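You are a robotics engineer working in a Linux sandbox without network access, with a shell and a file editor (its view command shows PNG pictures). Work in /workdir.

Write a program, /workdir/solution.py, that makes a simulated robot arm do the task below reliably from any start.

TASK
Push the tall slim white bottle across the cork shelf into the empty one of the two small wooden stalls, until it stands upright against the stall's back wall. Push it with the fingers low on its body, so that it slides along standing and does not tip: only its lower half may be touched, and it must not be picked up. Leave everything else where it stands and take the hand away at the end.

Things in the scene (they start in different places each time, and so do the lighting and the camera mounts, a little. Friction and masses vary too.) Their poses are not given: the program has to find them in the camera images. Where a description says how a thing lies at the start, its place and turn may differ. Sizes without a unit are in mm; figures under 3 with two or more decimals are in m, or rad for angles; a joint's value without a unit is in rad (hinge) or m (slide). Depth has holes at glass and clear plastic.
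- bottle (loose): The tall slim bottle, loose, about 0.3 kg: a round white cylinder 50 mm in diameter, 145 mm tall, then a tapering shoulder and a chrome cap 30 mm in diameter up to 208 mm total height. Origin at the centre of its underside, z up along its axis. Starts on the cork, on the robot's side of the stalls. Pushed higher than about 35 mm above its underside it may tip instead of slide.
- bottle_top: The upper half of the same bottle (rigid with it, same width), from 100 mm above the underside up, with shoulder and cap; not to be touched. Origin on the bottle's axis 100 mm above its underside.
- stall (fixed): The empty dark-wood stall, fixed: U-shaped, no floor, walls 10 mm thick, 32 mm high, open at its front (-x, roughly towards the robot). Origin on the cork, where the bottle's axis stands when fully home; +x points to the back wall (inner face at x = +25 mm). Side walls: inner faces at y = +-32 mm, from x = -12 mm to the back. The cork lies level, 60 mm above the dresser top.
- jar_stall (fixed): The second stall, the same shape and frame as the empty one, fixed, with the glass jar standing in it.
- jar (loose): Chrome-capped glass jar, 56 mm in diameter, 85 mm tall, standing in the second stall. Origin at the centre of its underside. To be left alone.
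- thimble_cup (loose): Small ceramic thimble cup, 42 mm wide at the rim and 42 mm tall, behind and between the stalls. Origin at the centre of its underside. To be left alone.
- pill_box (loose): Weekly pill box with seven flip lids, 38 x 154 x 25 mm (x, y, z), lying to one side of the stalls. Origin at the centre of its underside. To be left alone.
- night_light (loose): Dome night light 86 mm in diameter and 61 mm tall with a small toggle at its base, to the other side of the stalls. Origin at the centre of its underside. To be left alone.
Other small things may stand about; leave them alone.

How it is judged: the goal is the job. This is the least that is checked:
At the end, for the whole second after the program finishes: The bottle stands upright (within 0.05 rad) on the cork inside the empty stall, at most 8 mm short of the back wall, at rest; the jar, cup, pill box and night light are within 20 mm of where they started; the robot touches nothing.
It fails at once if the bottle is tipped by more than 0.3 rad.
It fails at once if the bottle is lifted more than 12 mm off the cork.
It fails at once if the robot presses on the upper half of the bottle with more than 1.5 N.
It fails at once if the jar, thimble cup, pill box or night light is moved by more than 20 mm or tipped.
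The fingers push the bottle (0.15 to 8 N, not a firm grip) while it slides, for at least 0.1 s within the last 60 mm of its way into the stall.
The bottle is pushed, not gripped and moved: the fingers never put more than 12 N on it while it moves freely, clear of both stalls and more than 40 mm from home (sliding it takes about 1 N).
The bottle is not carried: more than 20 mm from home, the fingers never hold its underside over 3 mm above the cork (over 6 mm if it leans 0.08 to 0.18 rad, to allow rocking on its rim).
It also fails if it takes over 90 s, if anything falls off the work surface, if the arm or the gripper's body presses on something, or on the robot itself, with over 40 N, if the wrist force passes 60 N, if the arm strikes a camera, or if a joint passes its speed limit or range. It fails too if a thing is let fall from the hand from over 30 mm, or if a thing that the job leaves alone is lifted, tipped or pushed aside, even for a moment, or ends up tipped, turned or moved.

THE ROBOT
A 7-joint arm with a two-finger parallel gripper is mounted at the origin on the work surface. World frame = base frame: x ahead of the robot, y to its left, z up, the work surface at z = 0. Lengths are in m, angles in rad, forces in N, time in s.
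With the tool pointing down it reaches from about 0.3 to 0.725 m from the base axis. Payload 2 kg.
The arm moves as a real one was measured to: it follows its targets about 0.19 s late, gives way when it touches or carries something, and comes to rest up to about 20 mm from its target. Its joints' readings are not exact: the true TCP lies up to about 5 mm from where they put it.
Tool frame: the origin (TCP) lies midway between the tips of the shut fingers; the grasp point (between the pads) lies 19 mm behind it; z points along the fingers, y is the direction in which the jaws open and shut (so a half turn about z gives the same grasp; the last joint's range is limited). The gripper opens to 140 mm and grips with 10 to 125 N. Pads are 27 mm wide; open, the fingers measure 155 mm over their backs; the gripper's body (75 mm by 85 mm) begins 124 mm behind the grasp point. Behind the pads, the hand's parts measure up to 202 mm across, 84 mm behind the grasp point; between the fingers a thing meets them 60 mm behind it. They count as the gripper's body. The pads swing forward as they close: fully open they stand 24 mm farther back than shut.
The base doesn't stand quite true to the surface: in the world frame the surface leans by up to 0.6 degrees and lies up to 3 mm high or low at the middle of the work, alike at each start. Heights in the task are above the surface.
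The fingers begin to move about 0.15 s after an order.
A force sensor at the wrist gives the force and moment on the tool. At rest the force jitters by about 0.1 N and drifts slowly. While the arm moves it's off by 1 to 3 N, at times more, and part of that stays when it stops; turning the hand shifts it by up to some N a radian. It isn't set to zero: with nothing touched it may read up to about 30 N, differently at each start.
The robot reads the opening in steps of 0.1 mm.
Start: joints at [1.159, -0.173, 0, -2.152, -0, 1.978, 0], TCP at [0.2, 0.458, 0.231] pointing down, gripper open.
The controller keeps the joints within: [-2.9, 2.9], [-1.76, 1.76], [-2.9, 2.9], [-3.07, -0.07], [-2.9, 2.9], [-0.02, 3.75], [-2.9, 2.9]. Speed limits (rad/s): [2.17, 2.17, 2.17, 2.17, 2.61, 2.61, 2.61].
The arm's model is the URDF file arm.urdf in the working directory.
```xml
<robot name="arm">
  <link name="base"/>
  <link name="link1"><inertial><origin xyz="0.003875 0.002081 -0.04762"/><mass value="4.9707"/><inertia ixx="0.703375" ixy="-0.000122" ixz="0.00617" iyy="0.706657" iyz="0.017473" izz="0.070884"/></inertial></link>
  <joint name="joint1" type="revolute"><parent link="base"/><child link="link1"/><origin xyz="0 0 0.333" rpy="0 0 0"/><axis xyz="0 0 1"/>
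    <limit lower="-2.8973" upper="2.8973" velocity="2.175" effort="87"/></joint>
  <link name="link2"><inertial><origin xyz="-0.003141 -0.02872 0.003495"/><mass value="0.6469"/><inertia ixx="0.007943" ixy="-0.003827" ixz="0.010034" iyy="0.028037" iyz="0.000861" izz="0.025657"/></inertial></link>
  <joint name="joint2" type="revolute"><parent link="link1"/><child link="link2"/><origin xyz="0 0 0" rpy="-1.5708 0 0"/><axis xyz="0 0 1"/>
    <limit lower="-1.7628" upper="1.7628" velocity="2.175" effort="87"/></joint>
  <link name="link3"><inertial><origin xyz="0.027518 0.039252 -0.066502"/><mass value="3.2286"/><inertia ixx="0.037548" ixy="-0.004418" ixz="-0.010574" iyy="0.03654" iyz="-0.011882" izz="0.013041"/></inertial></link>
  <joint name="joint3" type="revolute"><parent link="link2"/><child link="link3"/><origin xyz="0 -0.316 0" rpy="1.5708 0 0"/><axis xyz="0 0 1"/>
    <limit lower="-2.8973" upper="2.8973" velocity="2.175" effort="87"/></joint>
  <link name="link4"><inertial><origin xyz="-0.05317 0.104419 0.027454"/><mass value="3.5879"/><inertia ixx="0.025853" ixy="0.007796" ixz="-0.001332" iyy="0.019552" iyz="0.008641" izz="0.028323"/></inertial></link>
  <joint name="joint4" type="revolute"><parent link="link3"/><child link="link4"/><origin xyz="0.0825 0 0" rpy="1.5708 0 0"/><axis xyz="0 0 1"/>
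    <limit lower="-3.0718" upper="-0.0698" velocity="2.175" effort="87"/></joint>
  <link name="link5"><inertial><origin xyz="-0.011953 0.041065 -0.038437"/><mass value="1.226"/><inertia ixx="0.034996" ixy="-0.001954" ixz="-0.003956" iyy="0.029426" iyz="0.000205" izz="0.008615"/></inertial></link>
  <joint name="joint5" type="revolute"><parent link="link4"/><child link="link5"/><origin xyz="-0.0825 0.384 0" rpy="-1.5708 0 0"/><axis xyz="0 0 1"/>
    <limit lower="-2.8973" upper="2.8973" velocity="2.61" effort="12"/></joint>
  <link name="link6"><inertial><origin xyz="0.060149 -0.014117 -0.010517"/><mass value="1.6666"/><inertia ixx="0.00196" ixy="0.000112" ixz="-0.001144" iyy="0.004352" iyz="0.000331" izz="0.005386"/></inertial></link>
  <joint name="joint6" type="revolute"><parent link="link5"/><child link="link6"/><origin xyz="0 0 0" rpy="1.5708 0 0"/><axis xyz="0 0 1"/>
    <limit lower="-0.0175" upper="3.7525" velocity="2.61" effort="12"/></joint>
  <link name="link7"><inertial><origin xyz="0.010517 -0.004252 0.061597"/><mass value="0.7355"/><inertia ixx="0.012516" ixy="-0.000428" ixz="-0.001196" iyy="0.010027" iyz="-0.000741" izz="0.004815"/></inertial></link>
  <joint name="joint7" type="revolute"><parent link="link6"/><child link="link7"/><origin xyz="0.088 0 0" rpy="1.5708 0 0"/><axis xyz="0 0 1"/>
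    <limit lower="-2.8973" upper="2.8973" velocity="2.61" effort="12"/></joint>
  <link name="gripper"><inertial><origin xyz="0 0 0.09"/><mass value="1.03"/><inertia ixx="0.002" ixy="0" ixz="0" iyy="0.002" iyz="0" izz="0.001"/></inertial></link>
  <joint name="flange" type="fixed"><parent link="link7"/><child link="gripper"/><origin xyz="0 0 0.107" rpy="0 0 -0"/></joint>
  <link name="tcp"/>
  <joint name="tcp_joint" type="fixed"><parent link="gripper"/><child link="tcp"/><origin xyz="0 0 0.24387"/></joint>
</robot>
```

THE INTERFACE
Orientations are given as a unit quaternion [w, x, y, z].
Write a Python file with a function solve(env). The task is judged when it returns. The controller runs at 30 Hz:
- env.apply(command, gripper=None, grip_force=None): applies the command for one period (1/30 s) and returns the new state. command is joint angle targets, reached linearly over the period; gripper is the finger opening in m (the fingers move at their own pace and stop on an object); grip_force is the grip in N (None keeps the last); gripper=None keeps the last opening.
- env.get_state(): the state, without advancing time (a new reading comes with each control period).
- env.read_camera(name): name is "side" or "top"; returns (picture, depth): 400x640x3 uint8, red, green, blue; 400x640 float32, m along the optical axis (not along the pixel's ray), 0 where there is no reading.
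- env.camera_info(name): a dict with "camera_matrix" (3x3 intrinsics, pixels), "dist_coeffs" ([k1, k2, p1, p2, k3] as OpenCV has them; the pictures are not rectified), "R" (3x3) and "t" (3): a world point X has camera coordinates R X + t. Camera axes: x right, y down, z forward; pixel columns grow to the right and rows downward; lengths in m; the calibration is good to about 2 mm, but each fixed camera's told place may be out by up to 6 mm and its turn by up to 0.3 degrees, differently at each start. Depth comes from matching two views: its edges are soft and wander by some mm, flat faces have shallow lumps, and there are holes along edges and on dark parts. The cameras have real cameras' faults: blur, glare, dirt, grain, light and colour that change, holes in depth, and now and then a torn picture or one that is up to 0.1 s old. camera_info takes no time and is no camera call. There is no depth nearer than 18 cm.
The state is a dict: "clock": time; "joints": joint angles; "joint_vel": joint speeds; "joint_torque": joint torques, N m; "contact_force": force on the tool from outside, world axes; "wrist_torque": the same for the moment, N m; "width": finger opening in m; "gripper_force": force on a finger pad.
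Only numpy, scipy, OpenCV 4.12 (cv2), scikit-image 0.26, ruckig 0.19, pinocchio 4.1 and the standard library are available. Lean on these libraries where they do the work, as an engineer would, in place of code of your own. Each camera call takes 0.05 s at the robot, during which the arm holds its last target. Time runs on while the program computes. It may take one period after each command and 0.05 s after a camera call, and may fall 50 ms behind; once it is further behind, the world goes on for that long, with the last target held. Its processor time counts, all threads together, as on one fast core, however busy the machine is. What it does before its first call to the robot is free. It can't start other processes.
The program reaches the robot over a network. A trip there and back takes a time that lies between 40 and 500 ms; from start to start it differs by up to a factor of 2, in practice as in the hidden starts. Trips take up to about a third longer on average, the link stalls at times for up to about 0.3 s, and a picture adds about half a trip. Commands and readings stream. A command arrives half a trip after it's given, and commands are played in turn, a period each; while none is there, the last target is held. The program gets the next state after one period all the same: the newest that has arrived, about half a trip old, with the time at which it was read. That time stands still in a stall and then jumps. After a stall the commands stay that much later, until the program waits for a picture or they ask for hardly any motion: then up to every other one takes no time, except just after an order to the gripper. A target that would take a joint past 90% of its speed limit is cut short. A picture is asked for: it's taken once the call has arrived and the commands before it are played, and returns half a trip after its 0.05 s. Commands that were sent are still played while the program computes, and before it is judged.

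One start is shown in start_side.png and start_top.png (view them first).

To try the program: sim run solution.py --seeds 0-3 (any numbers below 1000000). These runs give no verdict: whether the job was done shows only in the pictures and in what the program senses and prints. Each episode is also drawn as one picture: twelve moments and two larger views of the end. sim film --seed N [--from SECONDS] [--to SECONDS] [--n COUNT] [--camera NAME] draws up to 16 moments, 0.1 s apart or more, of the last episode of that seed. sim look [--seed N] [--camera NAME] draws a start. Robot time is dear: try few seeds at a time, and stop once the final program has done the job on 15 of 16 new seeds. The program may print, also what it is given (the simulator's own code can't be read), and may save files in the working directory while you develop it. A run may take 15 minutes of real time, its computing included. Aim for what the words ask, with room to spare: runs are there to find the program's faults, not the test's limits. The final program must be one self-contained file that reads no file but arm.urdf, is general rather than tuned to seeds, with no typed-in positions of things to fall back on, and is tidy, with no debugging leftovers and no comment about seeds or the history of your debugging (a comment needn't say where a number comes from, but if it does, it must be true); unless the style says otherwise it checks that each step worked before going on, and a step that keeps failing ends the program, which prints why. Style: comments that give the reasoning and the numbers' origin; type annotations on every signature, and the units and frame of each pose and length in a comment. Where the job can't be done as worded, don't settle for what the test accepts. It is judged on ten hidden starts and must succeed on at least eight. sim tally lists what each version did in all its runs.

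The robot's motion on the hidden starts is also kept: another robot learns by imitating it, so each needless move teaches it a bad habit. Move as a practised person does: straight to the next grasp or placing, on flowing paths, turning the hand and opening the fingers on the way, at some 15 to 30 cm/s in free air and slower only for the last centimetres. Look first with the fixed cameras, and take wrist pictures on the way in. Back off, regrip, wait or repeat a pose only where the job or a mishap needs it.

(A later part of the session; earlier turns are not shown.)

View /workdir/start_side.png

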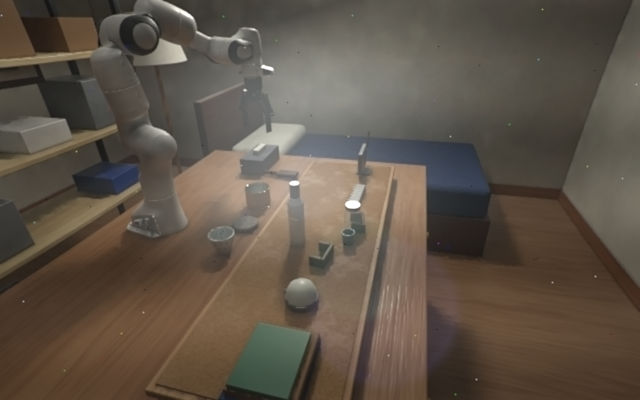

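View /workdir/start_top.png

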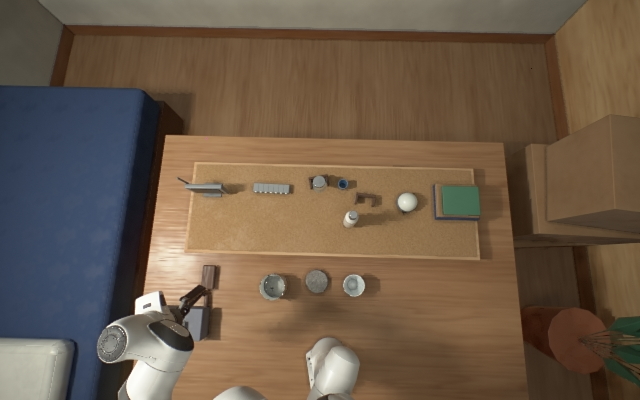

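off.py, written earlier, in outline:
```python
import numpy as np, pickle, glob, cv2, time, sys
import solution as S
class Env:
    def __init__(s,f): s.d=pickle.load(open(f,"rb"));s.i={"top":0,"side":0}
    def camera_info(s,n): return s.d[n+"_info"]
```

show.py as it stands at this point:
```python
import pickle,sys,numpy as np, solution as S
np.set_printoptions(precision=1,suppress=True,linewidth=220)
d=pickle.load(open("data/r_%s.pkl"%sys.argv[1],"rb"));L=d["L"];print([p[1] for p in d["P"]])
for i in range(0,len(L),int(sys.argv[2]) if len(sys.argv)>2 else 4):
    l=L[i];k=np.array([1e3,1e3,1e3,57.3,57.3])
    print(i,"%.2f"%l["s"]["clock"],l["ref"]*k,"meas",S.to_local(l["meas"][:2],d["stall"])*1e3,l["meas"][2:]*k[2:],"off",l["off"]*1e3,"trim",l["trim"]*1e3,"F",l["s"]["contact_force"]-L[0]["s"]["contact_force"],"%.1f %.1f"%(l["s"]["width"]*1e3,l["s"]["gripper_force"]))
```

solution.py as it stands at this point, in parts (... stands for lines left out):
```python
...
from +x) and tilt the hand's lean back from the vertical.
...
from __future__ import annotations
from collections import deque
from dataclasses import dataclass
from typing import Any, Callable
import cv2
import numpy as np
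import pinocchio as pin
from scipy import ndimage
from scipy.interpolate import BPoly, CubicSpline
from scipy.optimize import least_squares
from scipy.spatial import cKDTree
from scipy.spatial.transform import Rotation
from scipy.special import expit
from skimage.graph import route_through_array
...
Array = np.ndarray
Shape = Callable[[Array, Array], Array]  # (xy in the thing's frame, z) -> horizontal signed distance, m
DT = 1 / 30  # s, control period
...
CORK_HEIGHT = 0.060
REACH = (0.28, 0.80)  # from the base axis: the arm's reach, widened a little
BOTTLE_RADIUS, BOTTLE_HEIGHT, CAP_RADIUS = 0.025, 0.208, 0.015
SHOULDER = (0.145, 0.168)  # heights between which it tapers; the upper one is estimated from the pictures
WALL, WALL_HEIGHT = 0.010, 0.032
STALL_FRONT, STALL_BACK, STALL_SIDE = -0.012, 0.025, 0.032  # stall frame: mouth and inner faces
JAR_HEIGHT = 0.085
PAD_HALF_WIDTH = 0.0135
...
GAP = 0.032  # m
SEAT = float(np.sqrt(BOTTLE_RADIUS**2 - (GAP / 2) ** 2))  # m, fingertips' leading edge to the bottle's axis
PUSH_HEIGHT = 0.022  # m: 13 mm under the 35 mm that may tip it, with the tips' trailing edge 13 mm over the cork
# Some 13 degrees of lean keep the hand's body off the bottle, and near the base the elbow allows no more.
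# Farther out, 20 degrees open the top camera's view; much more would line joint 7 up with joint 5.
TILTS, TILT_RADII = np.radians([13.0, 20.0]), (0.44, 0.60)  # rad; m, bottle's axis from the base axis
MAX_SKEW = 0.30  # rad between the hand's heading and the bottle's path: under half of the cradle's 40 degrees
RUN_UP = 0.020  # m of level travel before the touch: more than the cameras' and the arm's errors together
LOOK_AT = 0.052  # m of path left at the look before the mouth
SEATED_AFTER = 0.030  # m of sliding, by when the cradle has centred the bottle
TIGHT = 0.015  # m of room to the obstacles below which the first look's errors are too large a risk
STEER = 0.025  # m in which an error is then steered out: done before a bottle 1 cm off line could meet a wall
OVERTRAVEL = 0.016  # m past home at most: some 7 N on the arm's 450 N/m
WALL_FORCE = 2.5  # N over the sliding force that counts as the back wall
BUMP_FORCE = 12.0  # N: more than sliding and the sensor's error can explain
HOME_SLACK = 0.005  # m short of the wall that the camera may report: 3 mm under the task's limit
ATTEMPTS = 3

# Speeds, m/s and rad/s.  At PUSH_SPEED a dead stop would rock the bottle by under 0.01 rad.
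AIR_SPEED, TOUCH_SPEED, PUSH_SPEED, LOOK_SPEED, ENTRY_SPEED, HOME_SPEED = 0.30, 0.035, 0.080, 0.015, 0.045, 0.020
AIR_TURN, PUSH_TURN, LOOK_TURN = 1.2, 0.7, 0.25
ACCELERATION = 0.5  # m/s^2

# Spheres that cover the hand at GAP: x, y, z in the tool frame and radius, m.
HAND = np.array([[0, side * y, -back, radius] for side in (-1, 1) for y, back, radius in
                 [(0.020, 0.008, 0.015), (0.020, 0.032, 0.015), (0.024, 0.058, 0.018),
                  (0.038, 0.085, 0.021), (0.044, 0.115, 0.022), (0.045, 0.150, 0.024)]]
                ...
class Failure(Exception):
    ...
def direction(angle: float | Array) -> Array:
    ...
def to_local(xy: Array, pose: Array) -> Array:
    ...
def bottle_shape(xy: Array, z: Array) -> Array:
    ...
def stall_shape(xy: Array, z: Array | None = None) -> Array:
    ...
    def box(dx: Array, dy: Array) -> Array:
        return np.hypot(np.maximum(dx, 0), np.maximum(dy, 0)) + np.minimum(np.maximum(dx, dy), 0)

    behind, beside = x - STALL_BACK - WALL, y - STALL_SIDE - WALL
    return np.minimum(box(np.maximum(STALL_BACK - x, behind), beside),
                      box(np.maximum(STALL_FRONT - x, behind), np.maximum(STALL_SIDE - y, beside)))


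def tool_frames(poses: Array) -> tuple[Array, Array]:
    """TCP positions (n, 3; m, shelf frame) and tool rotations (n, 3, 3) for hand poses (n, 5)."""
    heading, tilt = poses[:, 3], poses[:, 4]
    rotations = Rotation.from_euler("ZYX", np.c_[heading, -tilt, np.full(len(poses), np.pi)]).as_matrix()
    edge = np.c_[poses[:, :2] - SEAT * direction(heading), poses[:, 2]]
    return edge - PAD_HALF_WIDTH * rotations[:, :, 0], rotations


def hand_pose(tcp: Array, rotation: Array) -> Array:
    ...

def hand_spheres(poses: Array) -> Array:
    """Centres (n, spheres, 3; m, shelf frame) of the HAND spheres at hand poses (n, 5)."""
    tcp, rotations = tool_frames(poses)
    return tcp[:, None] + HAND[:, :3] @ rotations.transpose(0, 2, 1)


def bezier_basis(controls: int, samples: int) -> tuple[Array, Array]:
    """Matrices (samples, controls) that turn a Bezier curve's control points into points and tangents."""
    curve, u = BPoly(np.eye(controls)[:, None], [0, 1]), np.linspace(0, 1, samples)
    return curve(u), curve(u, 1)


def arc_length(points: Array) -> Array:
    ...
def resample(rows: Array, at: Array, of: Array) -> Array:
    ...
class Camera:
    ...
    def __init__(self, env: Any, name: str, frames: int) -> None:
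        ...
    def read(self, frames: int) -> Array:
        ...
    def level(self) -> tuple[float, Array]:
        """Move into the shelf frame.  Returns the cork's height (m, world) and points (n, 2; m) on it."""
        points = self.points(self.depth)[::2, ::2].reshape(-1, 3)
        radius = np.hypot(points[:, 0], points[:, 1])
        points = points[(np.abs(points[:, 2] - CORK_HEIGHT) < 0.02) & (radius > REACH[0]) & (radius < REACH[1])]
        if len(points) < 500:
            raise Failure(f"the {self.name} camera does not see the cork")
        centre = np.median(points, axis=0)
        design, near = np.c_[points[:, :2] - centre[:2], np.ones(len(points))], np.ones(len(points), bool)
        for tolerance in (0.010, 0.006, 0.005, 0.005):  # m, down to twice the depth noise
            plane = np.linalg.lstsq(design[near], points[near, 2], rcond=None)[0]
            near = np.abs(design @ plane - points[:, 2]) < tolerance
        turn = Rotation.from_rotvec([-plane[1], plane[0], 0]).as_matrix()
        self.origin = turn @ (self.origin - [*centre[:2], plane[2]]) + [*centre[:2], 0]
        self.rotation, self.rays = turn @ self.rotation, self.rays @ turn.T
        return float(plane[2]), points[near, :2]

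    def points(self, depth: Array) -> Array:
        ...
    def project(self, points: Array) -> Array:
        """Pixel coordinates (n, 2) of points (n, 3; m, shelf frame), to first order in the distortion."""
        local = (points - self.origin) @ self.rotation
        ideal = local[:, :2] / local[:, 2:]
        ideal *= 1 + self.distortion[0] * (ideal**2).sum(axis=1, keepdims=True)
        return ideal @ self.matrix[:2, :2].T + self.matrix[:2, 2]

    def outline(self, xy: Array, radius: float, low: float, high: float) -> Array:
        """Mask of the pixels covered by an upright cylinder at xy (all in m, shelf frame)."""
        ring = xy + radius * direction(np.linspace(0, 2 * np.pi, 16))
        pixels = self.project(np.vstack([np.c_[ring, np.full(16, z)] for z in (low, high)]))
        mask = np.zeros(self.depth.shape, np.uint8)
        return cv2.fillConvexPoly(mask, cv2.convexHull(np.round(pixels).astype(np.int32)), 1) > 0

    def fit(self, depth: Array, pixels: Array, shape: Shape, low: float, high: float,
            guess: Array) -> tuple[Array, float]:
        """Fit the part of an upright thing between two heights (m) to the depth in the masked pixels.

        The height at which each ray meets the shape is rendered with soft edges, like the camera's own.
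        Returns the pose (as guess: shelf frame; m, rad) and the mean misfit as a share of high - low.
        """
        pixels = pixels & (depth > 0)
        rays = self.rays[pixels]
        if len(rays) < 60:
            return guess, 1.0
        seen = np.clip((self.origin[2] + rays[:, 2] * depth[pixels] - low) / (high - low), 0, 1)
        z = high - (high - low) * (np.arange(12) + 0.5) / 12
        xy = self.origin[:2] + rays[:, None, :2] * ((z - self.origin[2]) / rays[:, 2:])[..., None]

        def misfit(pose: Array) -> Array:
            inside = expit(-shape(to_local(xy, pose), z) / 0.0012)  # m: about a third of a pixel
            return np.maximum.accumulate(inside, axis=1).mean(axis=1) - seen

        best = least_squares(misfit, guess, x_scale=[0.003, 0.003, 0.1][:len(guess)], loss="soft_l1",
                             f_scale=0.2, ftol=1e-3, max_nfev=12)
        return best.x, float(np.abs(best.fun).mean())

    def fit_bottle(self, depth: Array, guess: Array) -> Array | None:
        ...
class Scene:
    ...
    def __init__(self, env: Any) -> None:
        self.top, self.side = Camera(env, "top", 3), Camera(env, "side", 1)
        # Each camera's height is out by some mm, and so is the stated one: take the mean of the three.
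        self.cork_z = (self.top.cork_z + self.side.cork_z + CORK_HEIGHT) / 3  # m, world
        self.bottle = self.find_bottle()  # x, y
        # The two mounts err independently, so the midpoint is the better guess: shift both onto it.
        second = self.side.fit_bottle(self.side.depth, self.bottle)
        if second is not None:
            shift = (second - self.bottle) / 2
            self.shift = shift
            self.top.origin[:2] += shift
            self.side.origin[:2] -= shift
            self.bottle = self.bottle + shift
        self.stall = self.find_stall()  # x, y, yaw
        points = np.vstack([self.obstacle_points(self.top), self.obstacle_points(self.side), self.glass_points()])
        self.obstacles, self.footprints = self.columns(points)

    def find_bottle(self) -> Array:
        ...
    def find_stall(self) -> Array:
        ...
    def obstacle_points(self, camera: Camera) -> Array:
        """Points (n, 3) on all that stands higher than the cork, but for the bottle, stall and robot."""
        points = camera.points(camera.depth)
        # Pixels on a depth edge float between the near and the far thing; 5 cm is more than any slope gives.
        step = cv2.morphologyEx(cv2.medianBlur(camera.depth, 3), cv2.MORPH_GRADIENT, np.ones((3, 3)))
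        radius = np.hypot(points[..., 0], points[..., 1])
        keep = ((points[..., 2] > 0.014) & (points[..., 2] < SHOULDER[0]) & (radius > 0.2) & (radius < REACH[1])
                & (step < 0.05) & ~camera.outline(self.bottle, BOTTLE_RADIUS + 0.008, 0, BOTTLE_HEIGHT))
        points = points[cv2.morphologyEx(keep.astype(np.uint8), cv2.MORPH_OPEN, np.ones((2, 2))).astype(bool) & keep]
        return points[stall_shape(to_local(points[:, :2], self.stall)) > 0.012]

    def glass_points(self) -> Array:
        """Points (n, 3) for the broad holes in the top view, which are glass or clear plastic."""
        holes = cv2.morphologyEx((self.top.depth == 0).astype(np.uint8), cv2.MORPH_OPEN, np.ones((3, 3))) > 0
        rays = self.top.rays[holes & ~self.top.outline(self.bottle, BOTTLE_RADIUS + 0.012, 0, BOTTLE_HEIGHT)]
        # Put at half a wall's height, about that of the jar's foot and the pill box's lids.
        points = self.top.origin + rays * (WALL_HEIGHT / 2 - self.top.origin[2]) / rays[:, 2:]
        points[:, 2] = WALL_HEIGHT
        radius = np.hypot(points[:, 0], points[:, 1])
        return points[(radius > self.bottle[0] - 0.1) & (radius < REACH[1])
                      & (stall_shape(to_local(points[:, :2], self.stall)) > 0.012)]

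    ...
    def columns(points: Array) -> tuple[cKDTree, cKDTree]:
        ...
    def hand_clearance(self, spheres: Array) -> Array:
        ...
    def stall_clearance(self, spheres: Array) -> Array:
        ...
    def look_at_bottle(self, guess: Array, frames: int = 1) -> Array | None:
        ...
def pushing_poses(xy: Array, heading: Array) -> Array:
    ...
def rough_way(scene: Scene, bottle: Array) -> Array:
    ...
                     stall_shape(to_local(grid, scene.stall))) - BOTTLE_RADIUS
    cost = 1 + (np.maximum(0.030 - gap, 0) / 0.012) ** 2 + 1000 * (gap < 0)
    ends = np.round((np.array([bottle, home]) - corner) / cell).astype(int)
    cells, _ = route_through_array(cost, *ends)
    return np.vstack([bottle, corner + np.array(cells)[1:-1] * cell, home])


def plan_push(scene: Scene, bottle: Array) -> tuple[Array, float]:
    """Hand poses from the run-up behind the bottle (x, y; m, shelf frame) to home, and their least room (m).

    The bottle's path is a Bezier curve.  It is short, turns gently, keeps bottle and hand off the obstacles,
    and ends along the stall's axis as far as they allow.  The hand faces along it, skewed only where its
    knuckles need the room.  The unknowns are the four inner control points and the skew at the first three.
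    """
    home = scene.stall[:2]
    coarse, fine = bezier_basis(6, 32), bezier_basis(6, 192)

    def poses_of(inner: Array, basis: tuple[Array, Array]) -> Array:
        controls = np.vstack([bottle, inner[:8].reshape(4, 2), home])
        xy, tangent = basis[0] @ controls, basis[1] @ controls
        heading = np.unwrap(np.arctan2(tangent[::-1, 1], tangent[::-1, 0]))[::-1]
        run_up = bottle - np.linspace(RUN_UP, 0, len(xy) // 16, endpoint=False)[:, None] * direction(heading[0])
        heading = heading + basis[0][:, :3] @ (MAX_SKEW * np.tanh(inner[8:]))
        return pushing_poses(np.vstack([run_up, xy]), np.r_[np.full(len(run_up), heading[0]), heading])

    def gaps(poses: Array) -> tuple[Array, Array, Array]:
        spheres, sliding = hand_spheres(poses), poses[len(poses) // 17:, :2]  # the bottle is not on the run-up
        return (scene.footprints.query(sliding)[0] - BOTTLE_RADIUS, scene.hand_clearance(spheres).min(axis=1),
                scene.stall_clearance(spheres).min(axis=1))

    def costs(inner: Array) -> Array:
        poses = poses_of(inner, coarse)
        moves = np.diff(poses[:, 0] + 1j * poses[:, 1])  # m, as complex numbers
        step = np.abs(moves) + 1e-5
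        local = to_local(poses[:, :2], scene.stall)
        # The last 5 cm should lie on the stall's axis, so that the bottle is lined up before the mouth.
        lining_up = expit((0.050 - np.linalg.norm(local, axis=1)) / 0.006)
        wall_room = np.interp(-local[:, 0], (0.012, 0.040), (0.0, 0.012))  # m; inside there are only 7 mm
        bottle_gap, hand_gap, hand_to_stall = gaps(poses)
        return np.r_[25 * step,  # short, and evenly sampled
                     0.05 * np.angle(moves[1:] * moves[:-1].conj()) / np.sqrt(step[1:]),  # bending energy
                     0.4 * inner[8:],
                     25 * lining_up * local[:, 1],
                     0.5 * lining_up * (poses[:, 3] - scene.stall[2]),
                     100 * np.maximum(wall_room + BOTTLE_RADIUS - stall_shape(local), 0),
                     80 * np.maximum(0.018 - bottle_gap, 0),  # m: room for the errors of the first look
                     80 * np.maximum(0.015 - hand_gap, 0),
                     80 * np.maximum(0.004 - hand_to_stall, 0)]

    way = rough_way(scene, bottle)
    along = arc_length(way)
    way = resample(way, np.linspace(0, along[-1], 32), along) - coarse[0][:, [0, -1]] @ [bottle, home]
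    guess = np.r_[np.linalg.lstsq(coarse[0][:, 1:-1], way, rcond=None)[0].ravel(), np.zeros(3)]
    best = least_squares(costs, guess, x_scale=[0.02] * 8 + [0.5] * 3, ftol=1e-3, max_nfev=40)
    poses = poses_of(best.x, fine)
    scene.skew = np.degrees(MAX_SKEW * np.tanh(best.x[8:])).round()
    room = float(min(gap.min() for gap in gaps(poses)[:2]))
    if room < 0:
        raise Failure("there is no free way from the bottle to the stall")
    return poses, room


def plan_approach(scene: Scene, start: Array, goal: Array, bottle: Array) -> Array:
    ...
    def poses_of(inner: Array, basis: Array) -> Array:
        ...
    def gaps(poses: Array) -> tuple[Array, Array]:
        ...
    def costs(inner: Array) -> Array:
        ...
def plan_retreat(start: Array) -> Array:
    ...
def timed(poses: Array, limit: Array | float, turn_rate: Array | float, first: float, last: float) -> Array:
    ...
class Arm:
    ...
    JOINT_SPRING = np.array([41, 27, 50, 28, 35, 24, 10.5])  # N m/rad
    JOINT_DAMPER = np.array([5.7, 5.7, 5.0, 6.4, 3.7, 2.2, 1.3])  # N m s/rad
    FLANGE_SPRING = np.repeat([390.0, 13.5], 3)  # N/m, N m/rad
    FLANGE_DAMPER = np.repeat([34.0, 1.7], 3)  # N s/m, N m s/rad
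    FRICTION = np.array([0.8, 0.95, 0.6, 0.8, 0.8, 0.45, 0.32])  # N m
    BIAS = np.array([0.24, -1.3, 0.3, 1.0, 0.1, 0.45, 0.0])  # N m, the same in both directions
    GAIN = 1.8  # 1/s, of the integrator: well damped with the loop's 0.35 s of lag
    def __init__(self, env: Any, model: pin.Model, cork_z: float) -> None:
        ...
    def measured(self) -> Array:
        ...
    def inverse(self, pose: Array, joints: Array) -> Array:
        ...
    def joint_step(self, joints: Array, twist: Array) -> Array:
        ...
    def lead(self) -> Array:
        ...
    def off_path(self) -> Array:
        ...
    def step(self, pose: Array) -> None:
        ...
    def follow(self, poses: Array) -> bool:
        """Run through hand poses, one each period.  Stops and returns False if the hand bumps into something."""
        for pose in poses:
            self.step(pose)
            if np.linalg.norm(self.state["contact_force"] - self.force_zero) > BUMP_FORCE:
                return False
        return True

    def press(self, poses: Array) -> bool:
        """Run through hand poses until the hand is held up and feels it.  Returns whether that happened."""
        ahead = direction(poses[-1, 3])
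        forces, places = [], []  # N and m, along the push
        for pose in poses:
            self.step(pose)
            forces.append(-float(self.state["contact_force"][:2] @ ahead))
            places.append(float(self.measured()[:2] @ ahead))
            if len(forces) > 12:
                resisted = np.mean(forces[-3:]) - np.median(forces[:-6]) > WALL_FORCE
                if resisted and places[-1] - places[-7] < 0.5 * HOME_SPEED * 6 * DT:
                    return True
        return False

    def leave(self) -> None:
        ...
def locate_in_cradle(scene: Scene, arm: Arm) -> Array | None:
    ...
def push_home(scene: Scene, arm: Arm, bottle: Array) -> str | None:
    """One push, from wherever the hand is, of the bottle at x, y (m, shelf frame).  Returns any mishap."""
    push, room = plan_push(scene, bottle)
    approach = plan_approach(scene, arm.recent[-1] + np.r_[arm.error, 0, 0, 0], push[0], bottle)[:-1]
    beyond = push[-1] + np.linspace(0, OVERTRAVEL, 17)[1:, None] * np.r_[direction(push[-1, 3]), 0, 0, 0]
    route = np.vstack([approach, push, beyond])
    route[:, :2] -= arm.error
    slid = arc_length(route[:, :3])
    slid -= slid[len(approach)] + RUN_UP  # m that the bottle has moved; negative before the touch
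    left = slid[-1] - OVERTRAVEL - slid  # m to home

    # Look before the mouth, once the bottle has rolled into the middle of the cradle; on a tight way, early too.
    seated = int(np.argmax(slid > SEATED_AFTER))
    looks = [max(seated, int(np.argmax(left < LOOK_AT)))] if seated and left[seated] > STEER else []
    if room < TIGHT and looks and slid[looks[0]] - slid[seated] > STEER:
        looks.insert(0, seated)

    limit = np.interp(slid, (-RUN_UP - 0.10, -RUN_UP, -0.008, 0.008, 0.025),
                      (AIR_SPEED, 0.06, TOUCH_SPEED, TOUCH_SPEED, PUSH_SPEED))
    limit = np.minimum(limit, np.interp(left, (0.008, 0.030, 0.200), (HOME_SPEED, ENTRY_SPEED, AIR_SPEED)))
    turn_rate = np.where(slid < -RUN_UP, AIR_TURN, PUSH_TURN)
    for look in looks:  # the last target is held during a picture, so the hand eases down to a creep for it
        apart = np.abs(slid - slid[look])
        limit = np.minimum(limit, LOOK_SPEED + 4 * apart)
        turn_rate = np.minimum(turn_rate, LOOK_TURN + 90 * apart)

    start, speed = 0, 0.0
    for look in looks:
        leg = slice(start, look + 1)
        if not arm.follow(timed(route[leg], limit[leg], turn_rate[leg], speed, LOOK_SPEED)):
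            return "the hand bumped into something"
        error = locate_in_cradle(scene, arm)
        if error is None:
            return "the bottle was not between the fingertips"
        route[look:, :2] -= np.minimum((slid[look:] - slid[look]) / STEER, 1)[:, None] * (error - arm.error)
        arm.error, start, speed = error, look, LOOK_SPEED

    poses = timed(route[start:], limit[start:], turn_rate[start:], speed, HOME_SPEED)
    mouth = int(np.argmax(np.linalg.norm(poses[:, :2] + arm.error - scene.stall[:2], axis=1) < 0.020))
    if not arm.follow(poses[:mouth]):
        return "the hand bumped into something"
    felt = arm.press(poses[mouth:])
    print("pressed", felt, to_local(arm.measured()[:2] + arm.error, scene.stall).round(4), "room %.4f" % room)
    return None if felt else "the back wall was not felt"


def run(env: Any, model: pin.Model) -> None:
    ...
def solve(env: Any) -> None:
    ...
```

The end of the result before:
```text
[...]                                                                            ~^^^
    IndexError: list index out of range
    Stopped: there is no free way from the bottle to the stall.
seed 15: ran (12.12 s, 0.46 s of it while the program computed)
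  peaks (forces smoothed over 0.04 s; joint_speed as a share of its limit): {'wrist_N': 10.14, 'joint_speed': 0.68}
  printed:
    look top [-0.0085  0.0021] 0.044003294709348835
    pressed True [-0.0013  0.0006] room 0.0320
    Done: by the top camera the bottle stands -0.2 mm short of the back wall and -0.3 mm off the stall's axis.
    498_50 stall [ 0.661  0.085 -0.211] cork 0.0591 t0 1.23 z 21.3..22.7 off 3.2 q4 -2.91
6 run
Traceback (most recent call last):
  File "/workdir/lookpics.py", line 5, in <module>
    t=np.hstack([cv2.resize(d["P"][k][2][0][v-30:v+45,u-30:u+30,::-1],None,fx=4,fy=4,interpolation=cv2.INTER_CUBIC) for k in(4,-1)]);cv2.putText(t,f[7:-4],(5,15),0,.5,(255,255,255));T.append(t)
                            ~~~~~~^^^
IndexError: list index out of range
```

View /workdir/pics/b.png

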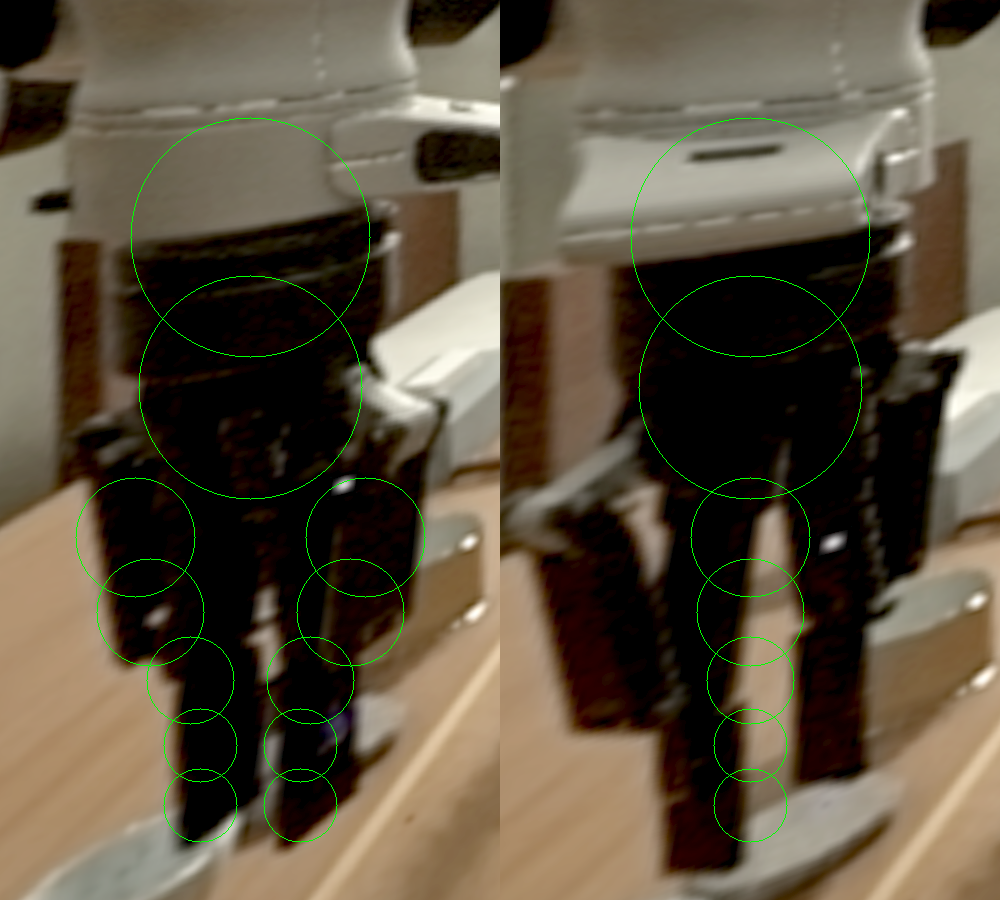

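```bash
cd /workdir; cat > rep.py <<'E'
from off import *
class REnv(Env):
    def __init__(s,f):
        d=pickle.load(open(f,"rb"));s.i={"top":0,"side":0};s.d={n+"_info":d["info"][n] for n in s.i};s.full=d
        s.d["top"]=[p[2] for p in d["P"][:3]];s.d["side"]=[d["P"][3][2]]
if __name__=="__main__":
  for f in glob.glob("data/r_*"):
    e=REnv(f)
    if e.full["L"]: continue
    sc=S.Scene(e);print(f,sc.bottle,sc.stall)
    for nm,p in(("top",sc.obstacle_points(sc.top)),("side",sc.obstacle_points(sc.side)),("glass",sc.glass_points())):
        q=p-np.r_[sc.bottle,0];k=np.hypot(q[:,0],q[:,1])<.05;print(nm,(q[k]*1e3).round().tolist()[:20])
    w=S.rough_way(sc,sc.bottle);print("rough",sc.footprints.query(w)[0].min())
    ls=S.least_squares
    def spy(fn,g,**k):
        r=ls(fn,g,**k);print(g*1e3,(fn(g)**2).sum()/2,r.x*1e3,r.cost,r.nfev,r.status);return r
    S.least_squares=spy
    try:print(S.plan_push(sc,sc.bottle)[1])
    except S.Failure as x:print(x)
    S.least_squares=ls
E
python3 rep.py
```

```text
data/r_572_-63.pkl [ 0.6 -0.1] [ 0.7  0.1 -0.2]
top []
side []
glass []
rough 0.018675442025799942
[592.6  39.9 452.  -64.1 542.5 318.6 623.7  98.4   0.    0.    0. ] 5.4142785681757895 [565.2 -10.7 467.9  69.2 611.4  69.7 499.9 197.9  -0.5  -4.8 -20.5] 3.455440372985394 14 2
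there is no free way from the bottle to the stall
data/r_580_22.pkl [0.6 0. ] [ 0.6 -0.1  0.1]
top []
side []
glass []
rough 0.016119419566483034
[583.   -3.3 559.8 -40.7 570.4 -82.6 631.1 -69.5   0.    0.    0. ] 19.789065710518162 [ 585.2  -42.7  580.8  -66.   612.7  -19.   505.6 -119.1 1404.6 1113.4  746.9] 4.12016183800447 13 2
there is no free way from the bottle to the stall
```

```bash
cd /workdir; cat > rep2.py <<'E'
from rep import *
for f in("data/r_572_-63.pkl","data/r_580_22.pkl"):
    sc=S.Scene(REnv(f))
    for nm,p in(("top",sc.obstacle_points(sc.top)),("side",sc.obstacle_points(sc.side)),("glass",sc.glass_points())):
        q=np.c_[S.to_local(p[:,:2],sc.stall),p[:,2]];k=np.hypot(q[:,0],q[:,1])<.055;print(nm,(q[k]*1e3).round().tolist()[:20])
E
python3 rep2.py
```

```text
top []
side [[10.0, 17.0, 28.0]]
glass []
top []
side [[5.0, 20.0, 31.0], [6.0, 19.0, 28.0], [9.0, 19.0, 28.0], [-1.0, 19.0, 24.0], [2.0, 18.0, 25.0], [-1.0, 19.0, 20.0], [3.0, 18.0, 17.0], [3.0, 16.0, 15.0]]
glass []
```

```bash
cd /workdir; python3 - <<'E'
s=open("solution.py").read()
def R(a,b):
    global s
    assert a in s,a
    s=s.replace(a,b)
R("""        points = np.vstack([self.obstacle_points(self.top), self.obstacle_points(self.side), self.glass_points()])
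        self.obstacles, self.footprints = self.columns(points)
""","""        # The side view only fills in what is hidden from above: its edge pixels float far off their things.
        hidden = self.obstacle_points(self.side)
        points = np.vstack([self.obstacle_points(self.top), hidden[~self.top.sees_past(hidden)], self.glass_points()])
        local = to_local(points[:, :2], self.stall)
        empty_stall = (stall_shape(local) < 0.014) | (np.linalg.norm(local, axis=1) < STALL_SIDE)  # known exactly
        self.obstacles, self.footprints = self.columns(points[~empty_stall])
""")
R("but for the bottle, stall and robot.","but for the bottle and the robot.")
R("""        points = points[cv2.morphologyEx(keep.astype(np.uint8), cv2.MORPH_OPEN, np.ones((2, 2))).astype(bool) & keep]
        return points[stall_shape(to_local(points[:, :2], self.stall)) > 0.012]
""","""        return points[ndimage.binary_opening(keep, np.ones((2, 2)))]  # lone pixels are noise
""")
R("""        radius = np.hypot(points[:, 0], points[:, 1])
        return points[(radius > self.bottle[0] - 0.1) & (radius < REACH[1])
                      & (stall_shape(to_local(points[:, :2], self.stall)) > 0.012)]
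""","""        return points[cKDTree(self.top.cork).query(points[:, :2], distance_upper_bound=0.04)[0] < 0.04]  # on the shelf
""")
R("""    def outline(self""",'''    def sees_past(self, points: Array) -> Array:
        """Which points (n, 3; m, shelf frame) lay in plainly empty space at the start."""
        columns, rows = self.project(points).T
        surface = ndimage.map_coordinates(self.depth, [rows, columns], order=0)
        return surface > (points - self.origin) @ self.rotation[:, 2] + 0.010

    def outline(self''')
open("solution.py","w").write(s)
E
python3 rep.py; python3 show.py 498_50 2 | tail -42|head -28;  OMP_NUM_THREADS=1 OPENBLAS_NUM_THREADS=1 python3 off.py | sed 's/shift.*rep/ /' | grep -v "room 32"
```

```text
data/r_572_-63.pkl [ 0.6 -0.1] [ 0.7  0.1 -0.2]
top []
side []
glass []
rough 0.03790857986283384
[600.   41.  428.4 -59.7 558.9 303.6 614.7 115.2   0.    0.    0. ] 2.1219404063809906 [ 559.1   21.4  507.6  -25.6  531.9  230.4  615.2  141.6   -7.8  -46.2 -113.2] 1.5620228133013743 18 2
0.01092663632931026
data/r_580_22.pkl [0.6 0. ] [ 0.6 -0.1  0.1]
top []
side []
glass []
rough 0.06089589994639247
[ 583.3   -9.9  559.2  -17.1  572.5 -110.2  623.7  -52.8    0.     0.     0. ] 13.073217227816524 [ 583.7  -43.1  605.6  -48.6  552.3  -78.3  646.6  -61.1 1258.5  875.7  539.8] 0.774533744844445 19 2
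0.013323483386488508
172 7.17 [644.1  88.5  22.  -11.1  20. ] meas [-35.9  -0.6] [22.1 -5.7 20.5] off [-0.1 -0.5 -0.1] trim [ 0.5 -1.6 -2.8] F [-1.7 -1.   1.5] 32.0 0.9
174 7.23 [646.7  88.   22.  -11.6  20. ] meas [-32.7  -0.3] [22.1 -6.9 20.5] off [-0.1 -0.5 -0.1] trim [ 0.5 -1.7 -2.8] F [-1.6 -0.5  2.1] 32.0 0.9
176 7.30 [649.   87.5  22.  -12.1  20. ] meas [-28.9   0.1] [22.1 -8.  20.5] off [-0.1 -0.7 -0.1] trim [ 0.5 -1.7 -2.8] F [-2.  -0.5  2.3] 32.0 0.9
178 7.37 [651.1  87.1  22.  -12.3  20. ] meas [-25.2   0.3] [22.1 -9.  20.5] off [-0.2 -0.8 -0.1] trim [ 0.5 -1.8 -2.8] F [-1.4 -0.4  2.6] 32.0 0.9
180 7.43 [653.1  86.6  22.  -12.5  20. ] meas [-21.7   0.4] [22.1 -9.8 20.5] off [-0.2 -0.8 -0.1] trim [ 0.5 -1.9 -2.8] F [-1.3  0.3  2.2] 32.0 0.9
182 7.50 [655.   86.2  22.  -12.6  20. ] meas [-18.5   0.3] [ 22.1 -10.4  20.5] off [-0.1 -0.7 -0.1] trim [ 0.4 -2.  -2.8] F [-1.5  0.1  2.3] 32.0 0.9
184 7.57 [656.7  85.8  22.  -12.7  20. ] meas [-15.7   0.2] [ 22.1 -11.   20.5] off [-0.1 -0.6 -0.1] trim [ 0.4 -2.1 -2.8] F [-1.9 -0.2  2.7] 32.0 0.9
186 7.63 [658.3  85.5  22.  -12.6  20. ] meas [-13.1   0.1] [ 22.2 -11.6  20.5] off [-0.1 -0.4 -0.2] trim [ 0.4 -2.2 -2.9] F [-1.5 -0.3  2.3] 32.0 0.9
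188 7.71 [659.7  85.1  22.  -12.5  20. ] meas [-10.4  -0. ] [ 22.1 -12.1  20.5] off [-0.1 -0.3 -0.1] trim [ 0.4 -2.2 -2.9] F [-1.6 -0.4  2.4] 32.0 0.9
190 7.78 [661.1  84.8  22.  -12.4  20. ] meas [-8.3  0. ] [ 22.1 -12.4  20.5] off [-0.1 -0.4 -0.1] trim [ 0.4 -2.3 -2.9] F [-1.7 -0.4  2.4] 32.0 1.0
192 7.84 [662.4  84.6  22.  -12.2  20. ] meas [-6.5  0.2] [ 22.1 -12.6  20.5] off [-0.1 -0.5 -0.1] trim [ 0.4 -2.3 -2.9] F [-1.3 -0.7  2.9] 32.0 0.9
194 7.90 [663.7  84.3  22.  -12.   20. ] meas [-5.   0.4] [ 22.2 -12.7  20.4] off [-0.2 -0.7 -0.2] trim [ 0.4 -2.4 -2.9] F [-1.4 -0.6  2.5] 32.0 0.9
196 7.97 [665.   84.   22.  -11.7  20. ] meas [-3.3  0.6] [ 22.1 -12.7  20.4] off [-0.2 -1.  -0.1] trim [ 0.4 -2.5 -2.9] F [-2.  -0.1  2.1] 32.0 0.9
198 8.03 [666.3  83.7  22.  -11.3  20. ] meas [-1.9  0.8] [ 22.2 -12.7  20.5] off [-0.3 -1.1 -0.2] trim [ 0.3 -2.6 -3. ] F [-1.7 -0.1  2.5] 32.0 0.9
200 8.11 [667.6  83.5  22.  -10.9  20. ] meas [-0.3  0.8] [ 22.2 -12.6  20.5] off [-0.3 -1.2 -0.2] trim [ 0.3 -2.7 -3. ] F [-2.   0.3  2.3] 32.0 0.9
202 8.18 [669.   83.2  22.  -10.4  20. ] meas [1.1 0.7] [ 22.2 -12.5  20.4] off [-0.2 -1.1 -0.2] trim [ 0.3 -2.9 -3. ] F [-1.6  0.   2.9] 32.0 0.9
204 8.24 [670.3  83.   22.  -10.4  20. ] meas [2.4 0.6] [ 22.2 -12.3  20.4] off [-0.2 -1.  -0.2] trim [ 0.2 -3.  -3. ] F [-1.5  0.   2.6] 32.0 0.9
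206 8.31 [671.6  82.8  22.  -10.4  20. ] meas [3.7 0.5] [ 22.2 -12.   20.4] off [-0.2 -0.9 -0.2] trim [ 0.2 -3.1 -3.1] F [-1.7  0.3  2.2] 32.0 0.9
208 8.37 [672.9  82.5  22.  -10.4  20. ] meas [4.7 0.4] [ 22.2 -11.8  20.4] off [-0.2 -0.8 -0.2] trim [ 0.2 -3.2 -3.1] F [-1.7  0.1  2.5] 32.0 0.9
210 8.43 [674.2  82.3  22.  -10.4  20. ] meas [6.  0.2] [ 22.2 -11.5  20.4] off [-0.1 -0.6 -0.2] trim [ 0.2 -3.3 -3.1] F [-1.8 -0.1  2.3] 32.0 0.9
212 8.50 [675.5  82.   22.  -10.4  20. ] meas [ 7.2 -0. ] [ 22.2 -11.1  20.3] off [-0.1 -0.4 -0.2] trim [ 0.2 -3.4 -3.1] F [-1.9  0.4  3.1] 32.0 1.3
214 8.56 [676.8  81.8  22.  -10.4  20. ] meas [7.5 0.1] [ 22.1 -10.7  20.2] off [-0.1 -0.5 -0.1] trim [ 0.1 -3.4 -3.1] F [-5.1  0.9  5.1] 32.0 2.5
216 8.63 [678.2  81.5  22.  -10.4  20. ] meas [7.5 0.3] [ 22.1 -10.2  20.1] off [-0.1 -0.7 -0.1] trim [ 0.1 -3.5 -3.2] F [-5.3  0.5  5. ] 32.0 2.7
218 8.70 [677.1  81.7  22.  -10.4  20. ] meas [7.5 0.2] [ 22.2 -10.3  20.1] off [-0.1 -0.6 -0.2] trim [ 0.1 -3.6 -3.2] F [-5.3  1.   4.2] 32.0 2.5
220 8.78 [673.9  82.3  22.2 -10.4  20. ] meas [7.6 0.1] [ 22.1 -10.3  20. ] off [ 0.3 -0.6 -0.1] trim [ 0.1 -3.6 -3.2] F [-6.3  1.2  5.3] 32.0 3.0
222 8.83 [668.6  83.3  22.9 -10.4  20. ] meas [7.7 0.1] [ 22.2 -10.3  20. ] off [ 0.5 -0.6  0.7] trim [ 0.2 -3.7 -3.1] F [-6.6  1.4  5.1] 32.0 3.1
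224 8.89 [661.4  84.6  25.1 -10.4  20. ] meas [7.7 0.1] [ 22.2 -10.4  19.9] off [ 0.1 -0.5  0.8] trim [ 0.2 -3.8 -3. ] F [-7.3  1.5  5.7] 32.0 3.4
226 8.97 [652.9  86.2  29.8 -10.4  20. ] meas [7.8 0.1] [ 22.1 -10.4  19.8] off [ 0.1 -0.5  0.8] trim [ 0.3 -3.8 -2.9] F [-7.9  1.7  5.9] 32.0 3.7
c1_ [574.  -65.6] [674.3 108.8 -10.2]   [0.9 1. ] room 11 [-0. -0. -0.] [18, 32] t 1.21 0.32 0.05 h0 99
c3_ [550.8  59.5] [ 625.2 -102.3    9.5]   [1.4 0.8] room 15 [1. 0. 0.] [18, 16] t 0.77 0.15 0.04 h0 -78
c13 [581.3 -46.1] [694.6  69.5 -10.1]   [0.8 0.4] room 15 [-1. -0. -0.] [18, 15] t 0.80 0.12 0.07 h0 67
c14 [581.2  20.5] [647.4 -62.6   6.3]   [2.3 2.6] room 13 [14. 12.  9.] [16, 18] t 0.73 0.20 0.03 h0 -72
c19 [592.9  42.8] [ 658.5 -112.9   -9.5]   [0.5 1.4] room 31 [0. 0. 0.] [18, 32] t 1.16 0.29 0.04 h0 -96
c20 [561.4 -54.3] [653.6 132.2 -10.6]   [1.  0.3] room 15 [-5. -2. -1.] [17, 25] t 0.76 0.19 0.05 h0 67
```

```bash
cd /workdir; python3 - <<'E'
s=open("solution.py").read()
def R(a,b):
    global s
    assert a in s,a
    s=s.replace(a,b)
R("OVERTRAVEL = 0.016  # m past home at most: some 7 N on the arm's 450 N/m\nWALL_FORCE = 2.5","OVERTRAVEL = 0.010  # m past home at most: some 6 N, as the arm gives about 1.7 mm for each N\nWALL_FORCE = 2.0")
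R("0.045, 0.020\n","0.045, 0.015\n")
R("np.linspace(0, OVERTRAVEL, 17)","np.linspace(0, OVERTRAVEL, 11)")
R(s[s.index("            if len(forces) > 12:"):s.index("        return False\n\n    def leave")],
"""            if len(forces) > 9:
                resistance = np.mean(forces[-2:]) - np.median(forces[:-4])
                held_up = places[-1] - places[-4] < 0.5 * HOME_SPEED * 3 * DT
                if resistance > WALL_FORCE and held_up:
                    return True
""")
R("tuple[Array, float]:\n    \"\"\"Hand poses from the run-up behind the bottle (x, y; m, shelf frame) to home, and their least room (m).",
  "tuple[Array, Array]:\n    \"\"\"Hand poses from the run-up behind the bottle (x, y; m, shelf frame) to home, and the room (m) at each.")
R("""        spheres, sliding = hand_spheres(poses), poses[len(poses) // 17:, :2]  # the bottle is not on the run-up
""","""        spheres, sliding = hand_spheres(poses), poses[:, :2].copy()
        sliding[:len(poses) // 17] = bottle  # it stands still during the run-up
""")
R("""    room = float(min(gap.min() for gap in gaps(poses)[:2]))
    if room < 0:""","""    room = np.minimum(*gaps(poses)[:2])
    if room.min() < 0:""")
R("""    if room < TIGHT and looks and slid[looks[0]] - slid[seated] > STEER:
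""","""    if looks and slid[looks[0]] - slid[seated] > STEER and room[seated - len(approach):].min() < TIGHT:
""")
R("TIGHT = 0.015","TIGHT = 0.013")
R('% room)','% room.min())')
open("solution.py","w").write(s)
E
sed -i 's/room\*1e3/room.min()*1e3/' off.py
cat > retry.py <<'E'
from off import *
import pinocchio as pin, copy
model=pin.buildModelFromUrdf("arm.urdf")
q0=np.array([1.159,-.173,0,-2.155,0,1.978,0])
class E2:
    def __init__(s): s.q=q0;s.Q=[q0];s.arm=None
    def get_state(s): return dict(joints=s.q,contact_force=np.zeros(3))
    def apply(s,q,**k): s.q=s.arm.joints;s.Q.append(s.q);return s.get_state()
S.locate_in_cradle=lambda sc,a:np.zeros(2)
S.print=lambda *a,**k:None
def sim(sc,b,e=None):
    if e is None: e=E2();e.arm=S.Arm(e,model,.058)
    n=len(e.Q)
    try: S.push_home(sc,e.arm,b);e.arm.leave()
    except S.Failure as x: print("FAIL",x)
    Q=np.array(e.Q[n-1:]);return e,"T %.1f v %.2f q4 %.2f q7 %.2f"%(len(Q)/30,(abs(np.diff(Q,axis=0))*30/model.velocityLimit).max(initial=0),Q[:,3].min(),abs(Q[:,6]).max())
sc=S.Scene(Env(fs[4]))
for l in[(-6,0),(-7,6),(-10,-6),(-20,9),(-27,14),(-35,-25),(-38,40),(-60,-30),(-20,70)]:
    b=sc.stall[:2]+S.to_local(np.array(l)/1e3,np.array([0,0,-sc.stall[2]]));e,_=sim(sc,sc.bottle)
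    try:
        P,r=S.plan_push(sc,b);print(l,"head",(P[::25,3]-sc.stall[2])*57.3,"len %.0f"%(S.arc_length(P[:,:2])[-1]*1e3-20),"stall gap hand %.0f bottle %.0f"%(sc.stall_clearance(S.hand_spheres(P)).min()*1e3,S.stall_shape(S.to_local(P[12:,:2],sc.stall)).min()*1e3-25),sim(sc,b,e)[1])
    except S.Failure as x: print(l,x)
for f in fs[::2]+[fs[1]]:
    s2=S.Scene(Env(f));print(f,sim(s2,s2.bottle)[1])
sc.obstacles,sc.footprints=sc.columns(np.array([[.9,0,.03]]))
for b in[(.45,0),(.455,.1),(.455,-.1),(.6,.11),(.6,-.11)]:
  for st in[(.62,0,0),(.72,.16,-.2),(.62,-.16,.2),(.62,.16,-.2),(.72,-.16,-.2)]:
    if np.hypot(b[0]-st[0],b[1]-st[1])<.1: continue
    sc.stall=np.array(st);print(b,st,sim(sc,np.array(b))[1])
E
OMP_NUM_THREADS=1 python3 retry.py
```

```text
(-6, 0) head [ 0.  0.  0.  0. -0. -0. -0.  0.  0.] len 6 stall gap hand 11 bottle 0 T 4.7 v 0.31 q4 -2.45 q7 0.15
(-7, 6) head [-63.5 -55.9 -37.6 -19.3  -7.6  -3.4  -5.1  -9.3 -16.6] len 10 stall gap hand -15 bottle 0 T 6.2 v 0.91 q4 -2.44 q7 1.60
(-10, -6) head [16.3 32.  31.2 27.  23.6 20.5 16.9 13.1 11.2] len 12 stall gap hand -0 bottle 0 T 5.5 v 0.75 q4 -2.44 q7 1.14
(-20, 9) head [-26.8 -25.9 -23.3 -18.1 -10.4  -5.3  -4.6  -5.4  -7.2] len 22 stall gap hand 3 bottle -1 T 5.0 v 0.76 q4 -2.46 q7 0.87
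(-27, 14) head [-23.  -22.1 -20.2 -17.4 -11.5 -11.  -10.3  -5.1  -1. ] len 31 stall gap hand 4 bottle -2 T 5.4 v 0.72 q4 -2.48 q7 0.79
(-35, -25) head [36.  34.3 27.6 13.2 -2.6  5.6  3.5 -7.6 -9. ] len 45 stall gap hand 4 bottle -3 T 6.4 v 0.96 q4 -2.49 q7 1.31
FAIL the path leaves the arm's joint ranges
(-38, 40) head [-252.2 -214.7 -135.6  -89.4  -35.2   -7.6    3.1   -6.3    4.9] len 287 stall gap hand -15 bottle 0 T 2.0 v 20.49 q4 -2.43 q7 2.26
FAIL there is no free way for the hand to get behind the bottle
(-60, -30) head [103.7  95.5  66.9  30.4   9.8   1.4  -1.4  -0.8   4.1] len 83 stall gap hand 7 bottle 0 T 0.0 v 0.00 q4 -2.43 q7 0.09
FAIL there is no free way for the hand to get behind the bottle
(-20, 70) head [-150.5 -152.  -137.2  -92.2  -42.4  -21.5   -7.7    7.2   -6.2] len 141 stall gap hand 1 bottle 0 T 0.0 v 0.00 q4 -2.43 q7 0.09
data/c0_6965.pkl T 9.7 v 0.59 q4 -2.77 q7 1.80
data/c2_2101.pkl T 9.9 v 0.48 q4 -2.76 q7 1.28
data/c4_7316.pkl T 10.0 v 0.51 q4 -2.67 q7 1.72
data/c6_5955.pkl T 11.2 v 0.59 q4 -2.96 q7 1.87
data/c8_3206.pkl T 8.4 v 0.32 q4 -2.90 q7 0.24
data/c10_5840.pkl T 9.8 v 0.34 q4 -2.99 q7 0.36
data/c12_1145.pkl T 9.5 v 0.63 q4 -2.91 q7 1.49
data/c14_212.pkl T 10.6 v 0.71 q4 -2.56 q7 1.89
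data/c16_2786.pkl T 9.2 v 0.34 q4 -2.94 q7 0.51
data/c18_2524.pkl T 10.1 v 0.59 q4 -2.57 q7 1.92
data/c20_11122.pkl T 11.4 v 0.64 q4 -2.83 q7 2.02
data/c22_532.pkl T 9.4 v 0.56 q4 -2.64 q7 1.61
data/c1_2292.pkl T 12.7 v 0.66 q4 -2.76 q7 2.40
(0.45, 0) (0.62, 0, 0) T 8.8 v 0.36 q4 -3.02 q7 0.22
(0.45, 0) (0.72, 0.16, -0.2) T 10.8 v 0.59 q4 -3.00 q7 1.21
(0.45, 0) (0.62, -0.16, 0.2) T 10.5 v 0.62 q4 -2.75 q7 1.67
(0.45, 0) (0.62, 0.16, -0.2) T 10.3 v 0.62 q4 -2.99 q7 1.62
(0.45, 0) (0.72, -0.16, -0.2) T 10.7 v 0.38 q4 -2.86 q7 1.18
(0.455, 0.1) (0.62, 0, 0) T 9.3 v 0.46 q4 -2.68 q7 1.61
(0.455, 0.1) (0.72, 0.16, -0.2) T 9.9 v 0.35 q4 -2.96 q7 0.80
(0.455, 0.1) (0.62, -0.16, 0.2) T 11.5 v 0.66 q4 -2.59 q7 1.99
(0.455, 0.1) (0.62, 0.16, -0.2) T 8.8 v 0.63 q4 -2.95 q7 0.94
(0.455, 0.1) (0.72, -0.16, -0.2) T 11.6 v 0.46 q4 -2.65 q7 1.71
(0.455, -0.1) (0.62, 0, 0) T 9.6 v 0.57 q4 -3.00 q7 1.57
(0.455, -0.1) (0.72, 0.16, -0.2) T 12.0 v 0.57 q4 -3.00 q7 1.65
(0.455, -0.1) (0.62, -0.16, 0.2) T 9.3 v 0.63 q4 -2.93 q7 0.94
(0.455, -0.1) (0.62, 0.16, -0.2) T 11.7 v 0.66 q4 -2.98 q7 1.98
(0.455, -0.1) (0.72, -0.16, -0.2) T 10.3 v 0.35 q4 -3.01 q7 0.25
(0.6, 0.11) (0.62, 0, 0) T 11.6 v 0.58 q4 -2.58 q7 2.63
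(0.6, 0.11) (0.72, 0.16, -0.2) T 8.8 v 0.59 q4 -2.67 q7 1.35
(0.6, 0.11) (0.62, -0.16, 0.2) T 12.7 v 0.66 q4 -2.55 q7 2.37
(0.6, 0.11) (0.72, -0.16, -0.2) T 11.3 v 0.51 q4 -2.45 q7 2.08
FAIL there is no free way for the hand to get behind the bottle
(0.6, -0.11) (0.62, 0, 0) T 0.0 v 0.00 q4 -2.15 q7 0.00
(0.6, -0.11) (0.72, 0.16, -0.2) T 12.1 v 0.57 q4 -2.77 q7 2.19
(0.6, -0.11) (0.62, 0.16, -0.2) T 12.7 v 0.66 q4 -2.75 q7 2.46
(0.6, -0.11) (0.72, -0.16, -0.2) T 8.8 v 0.42 q4 -2.76 q7 0.93
```

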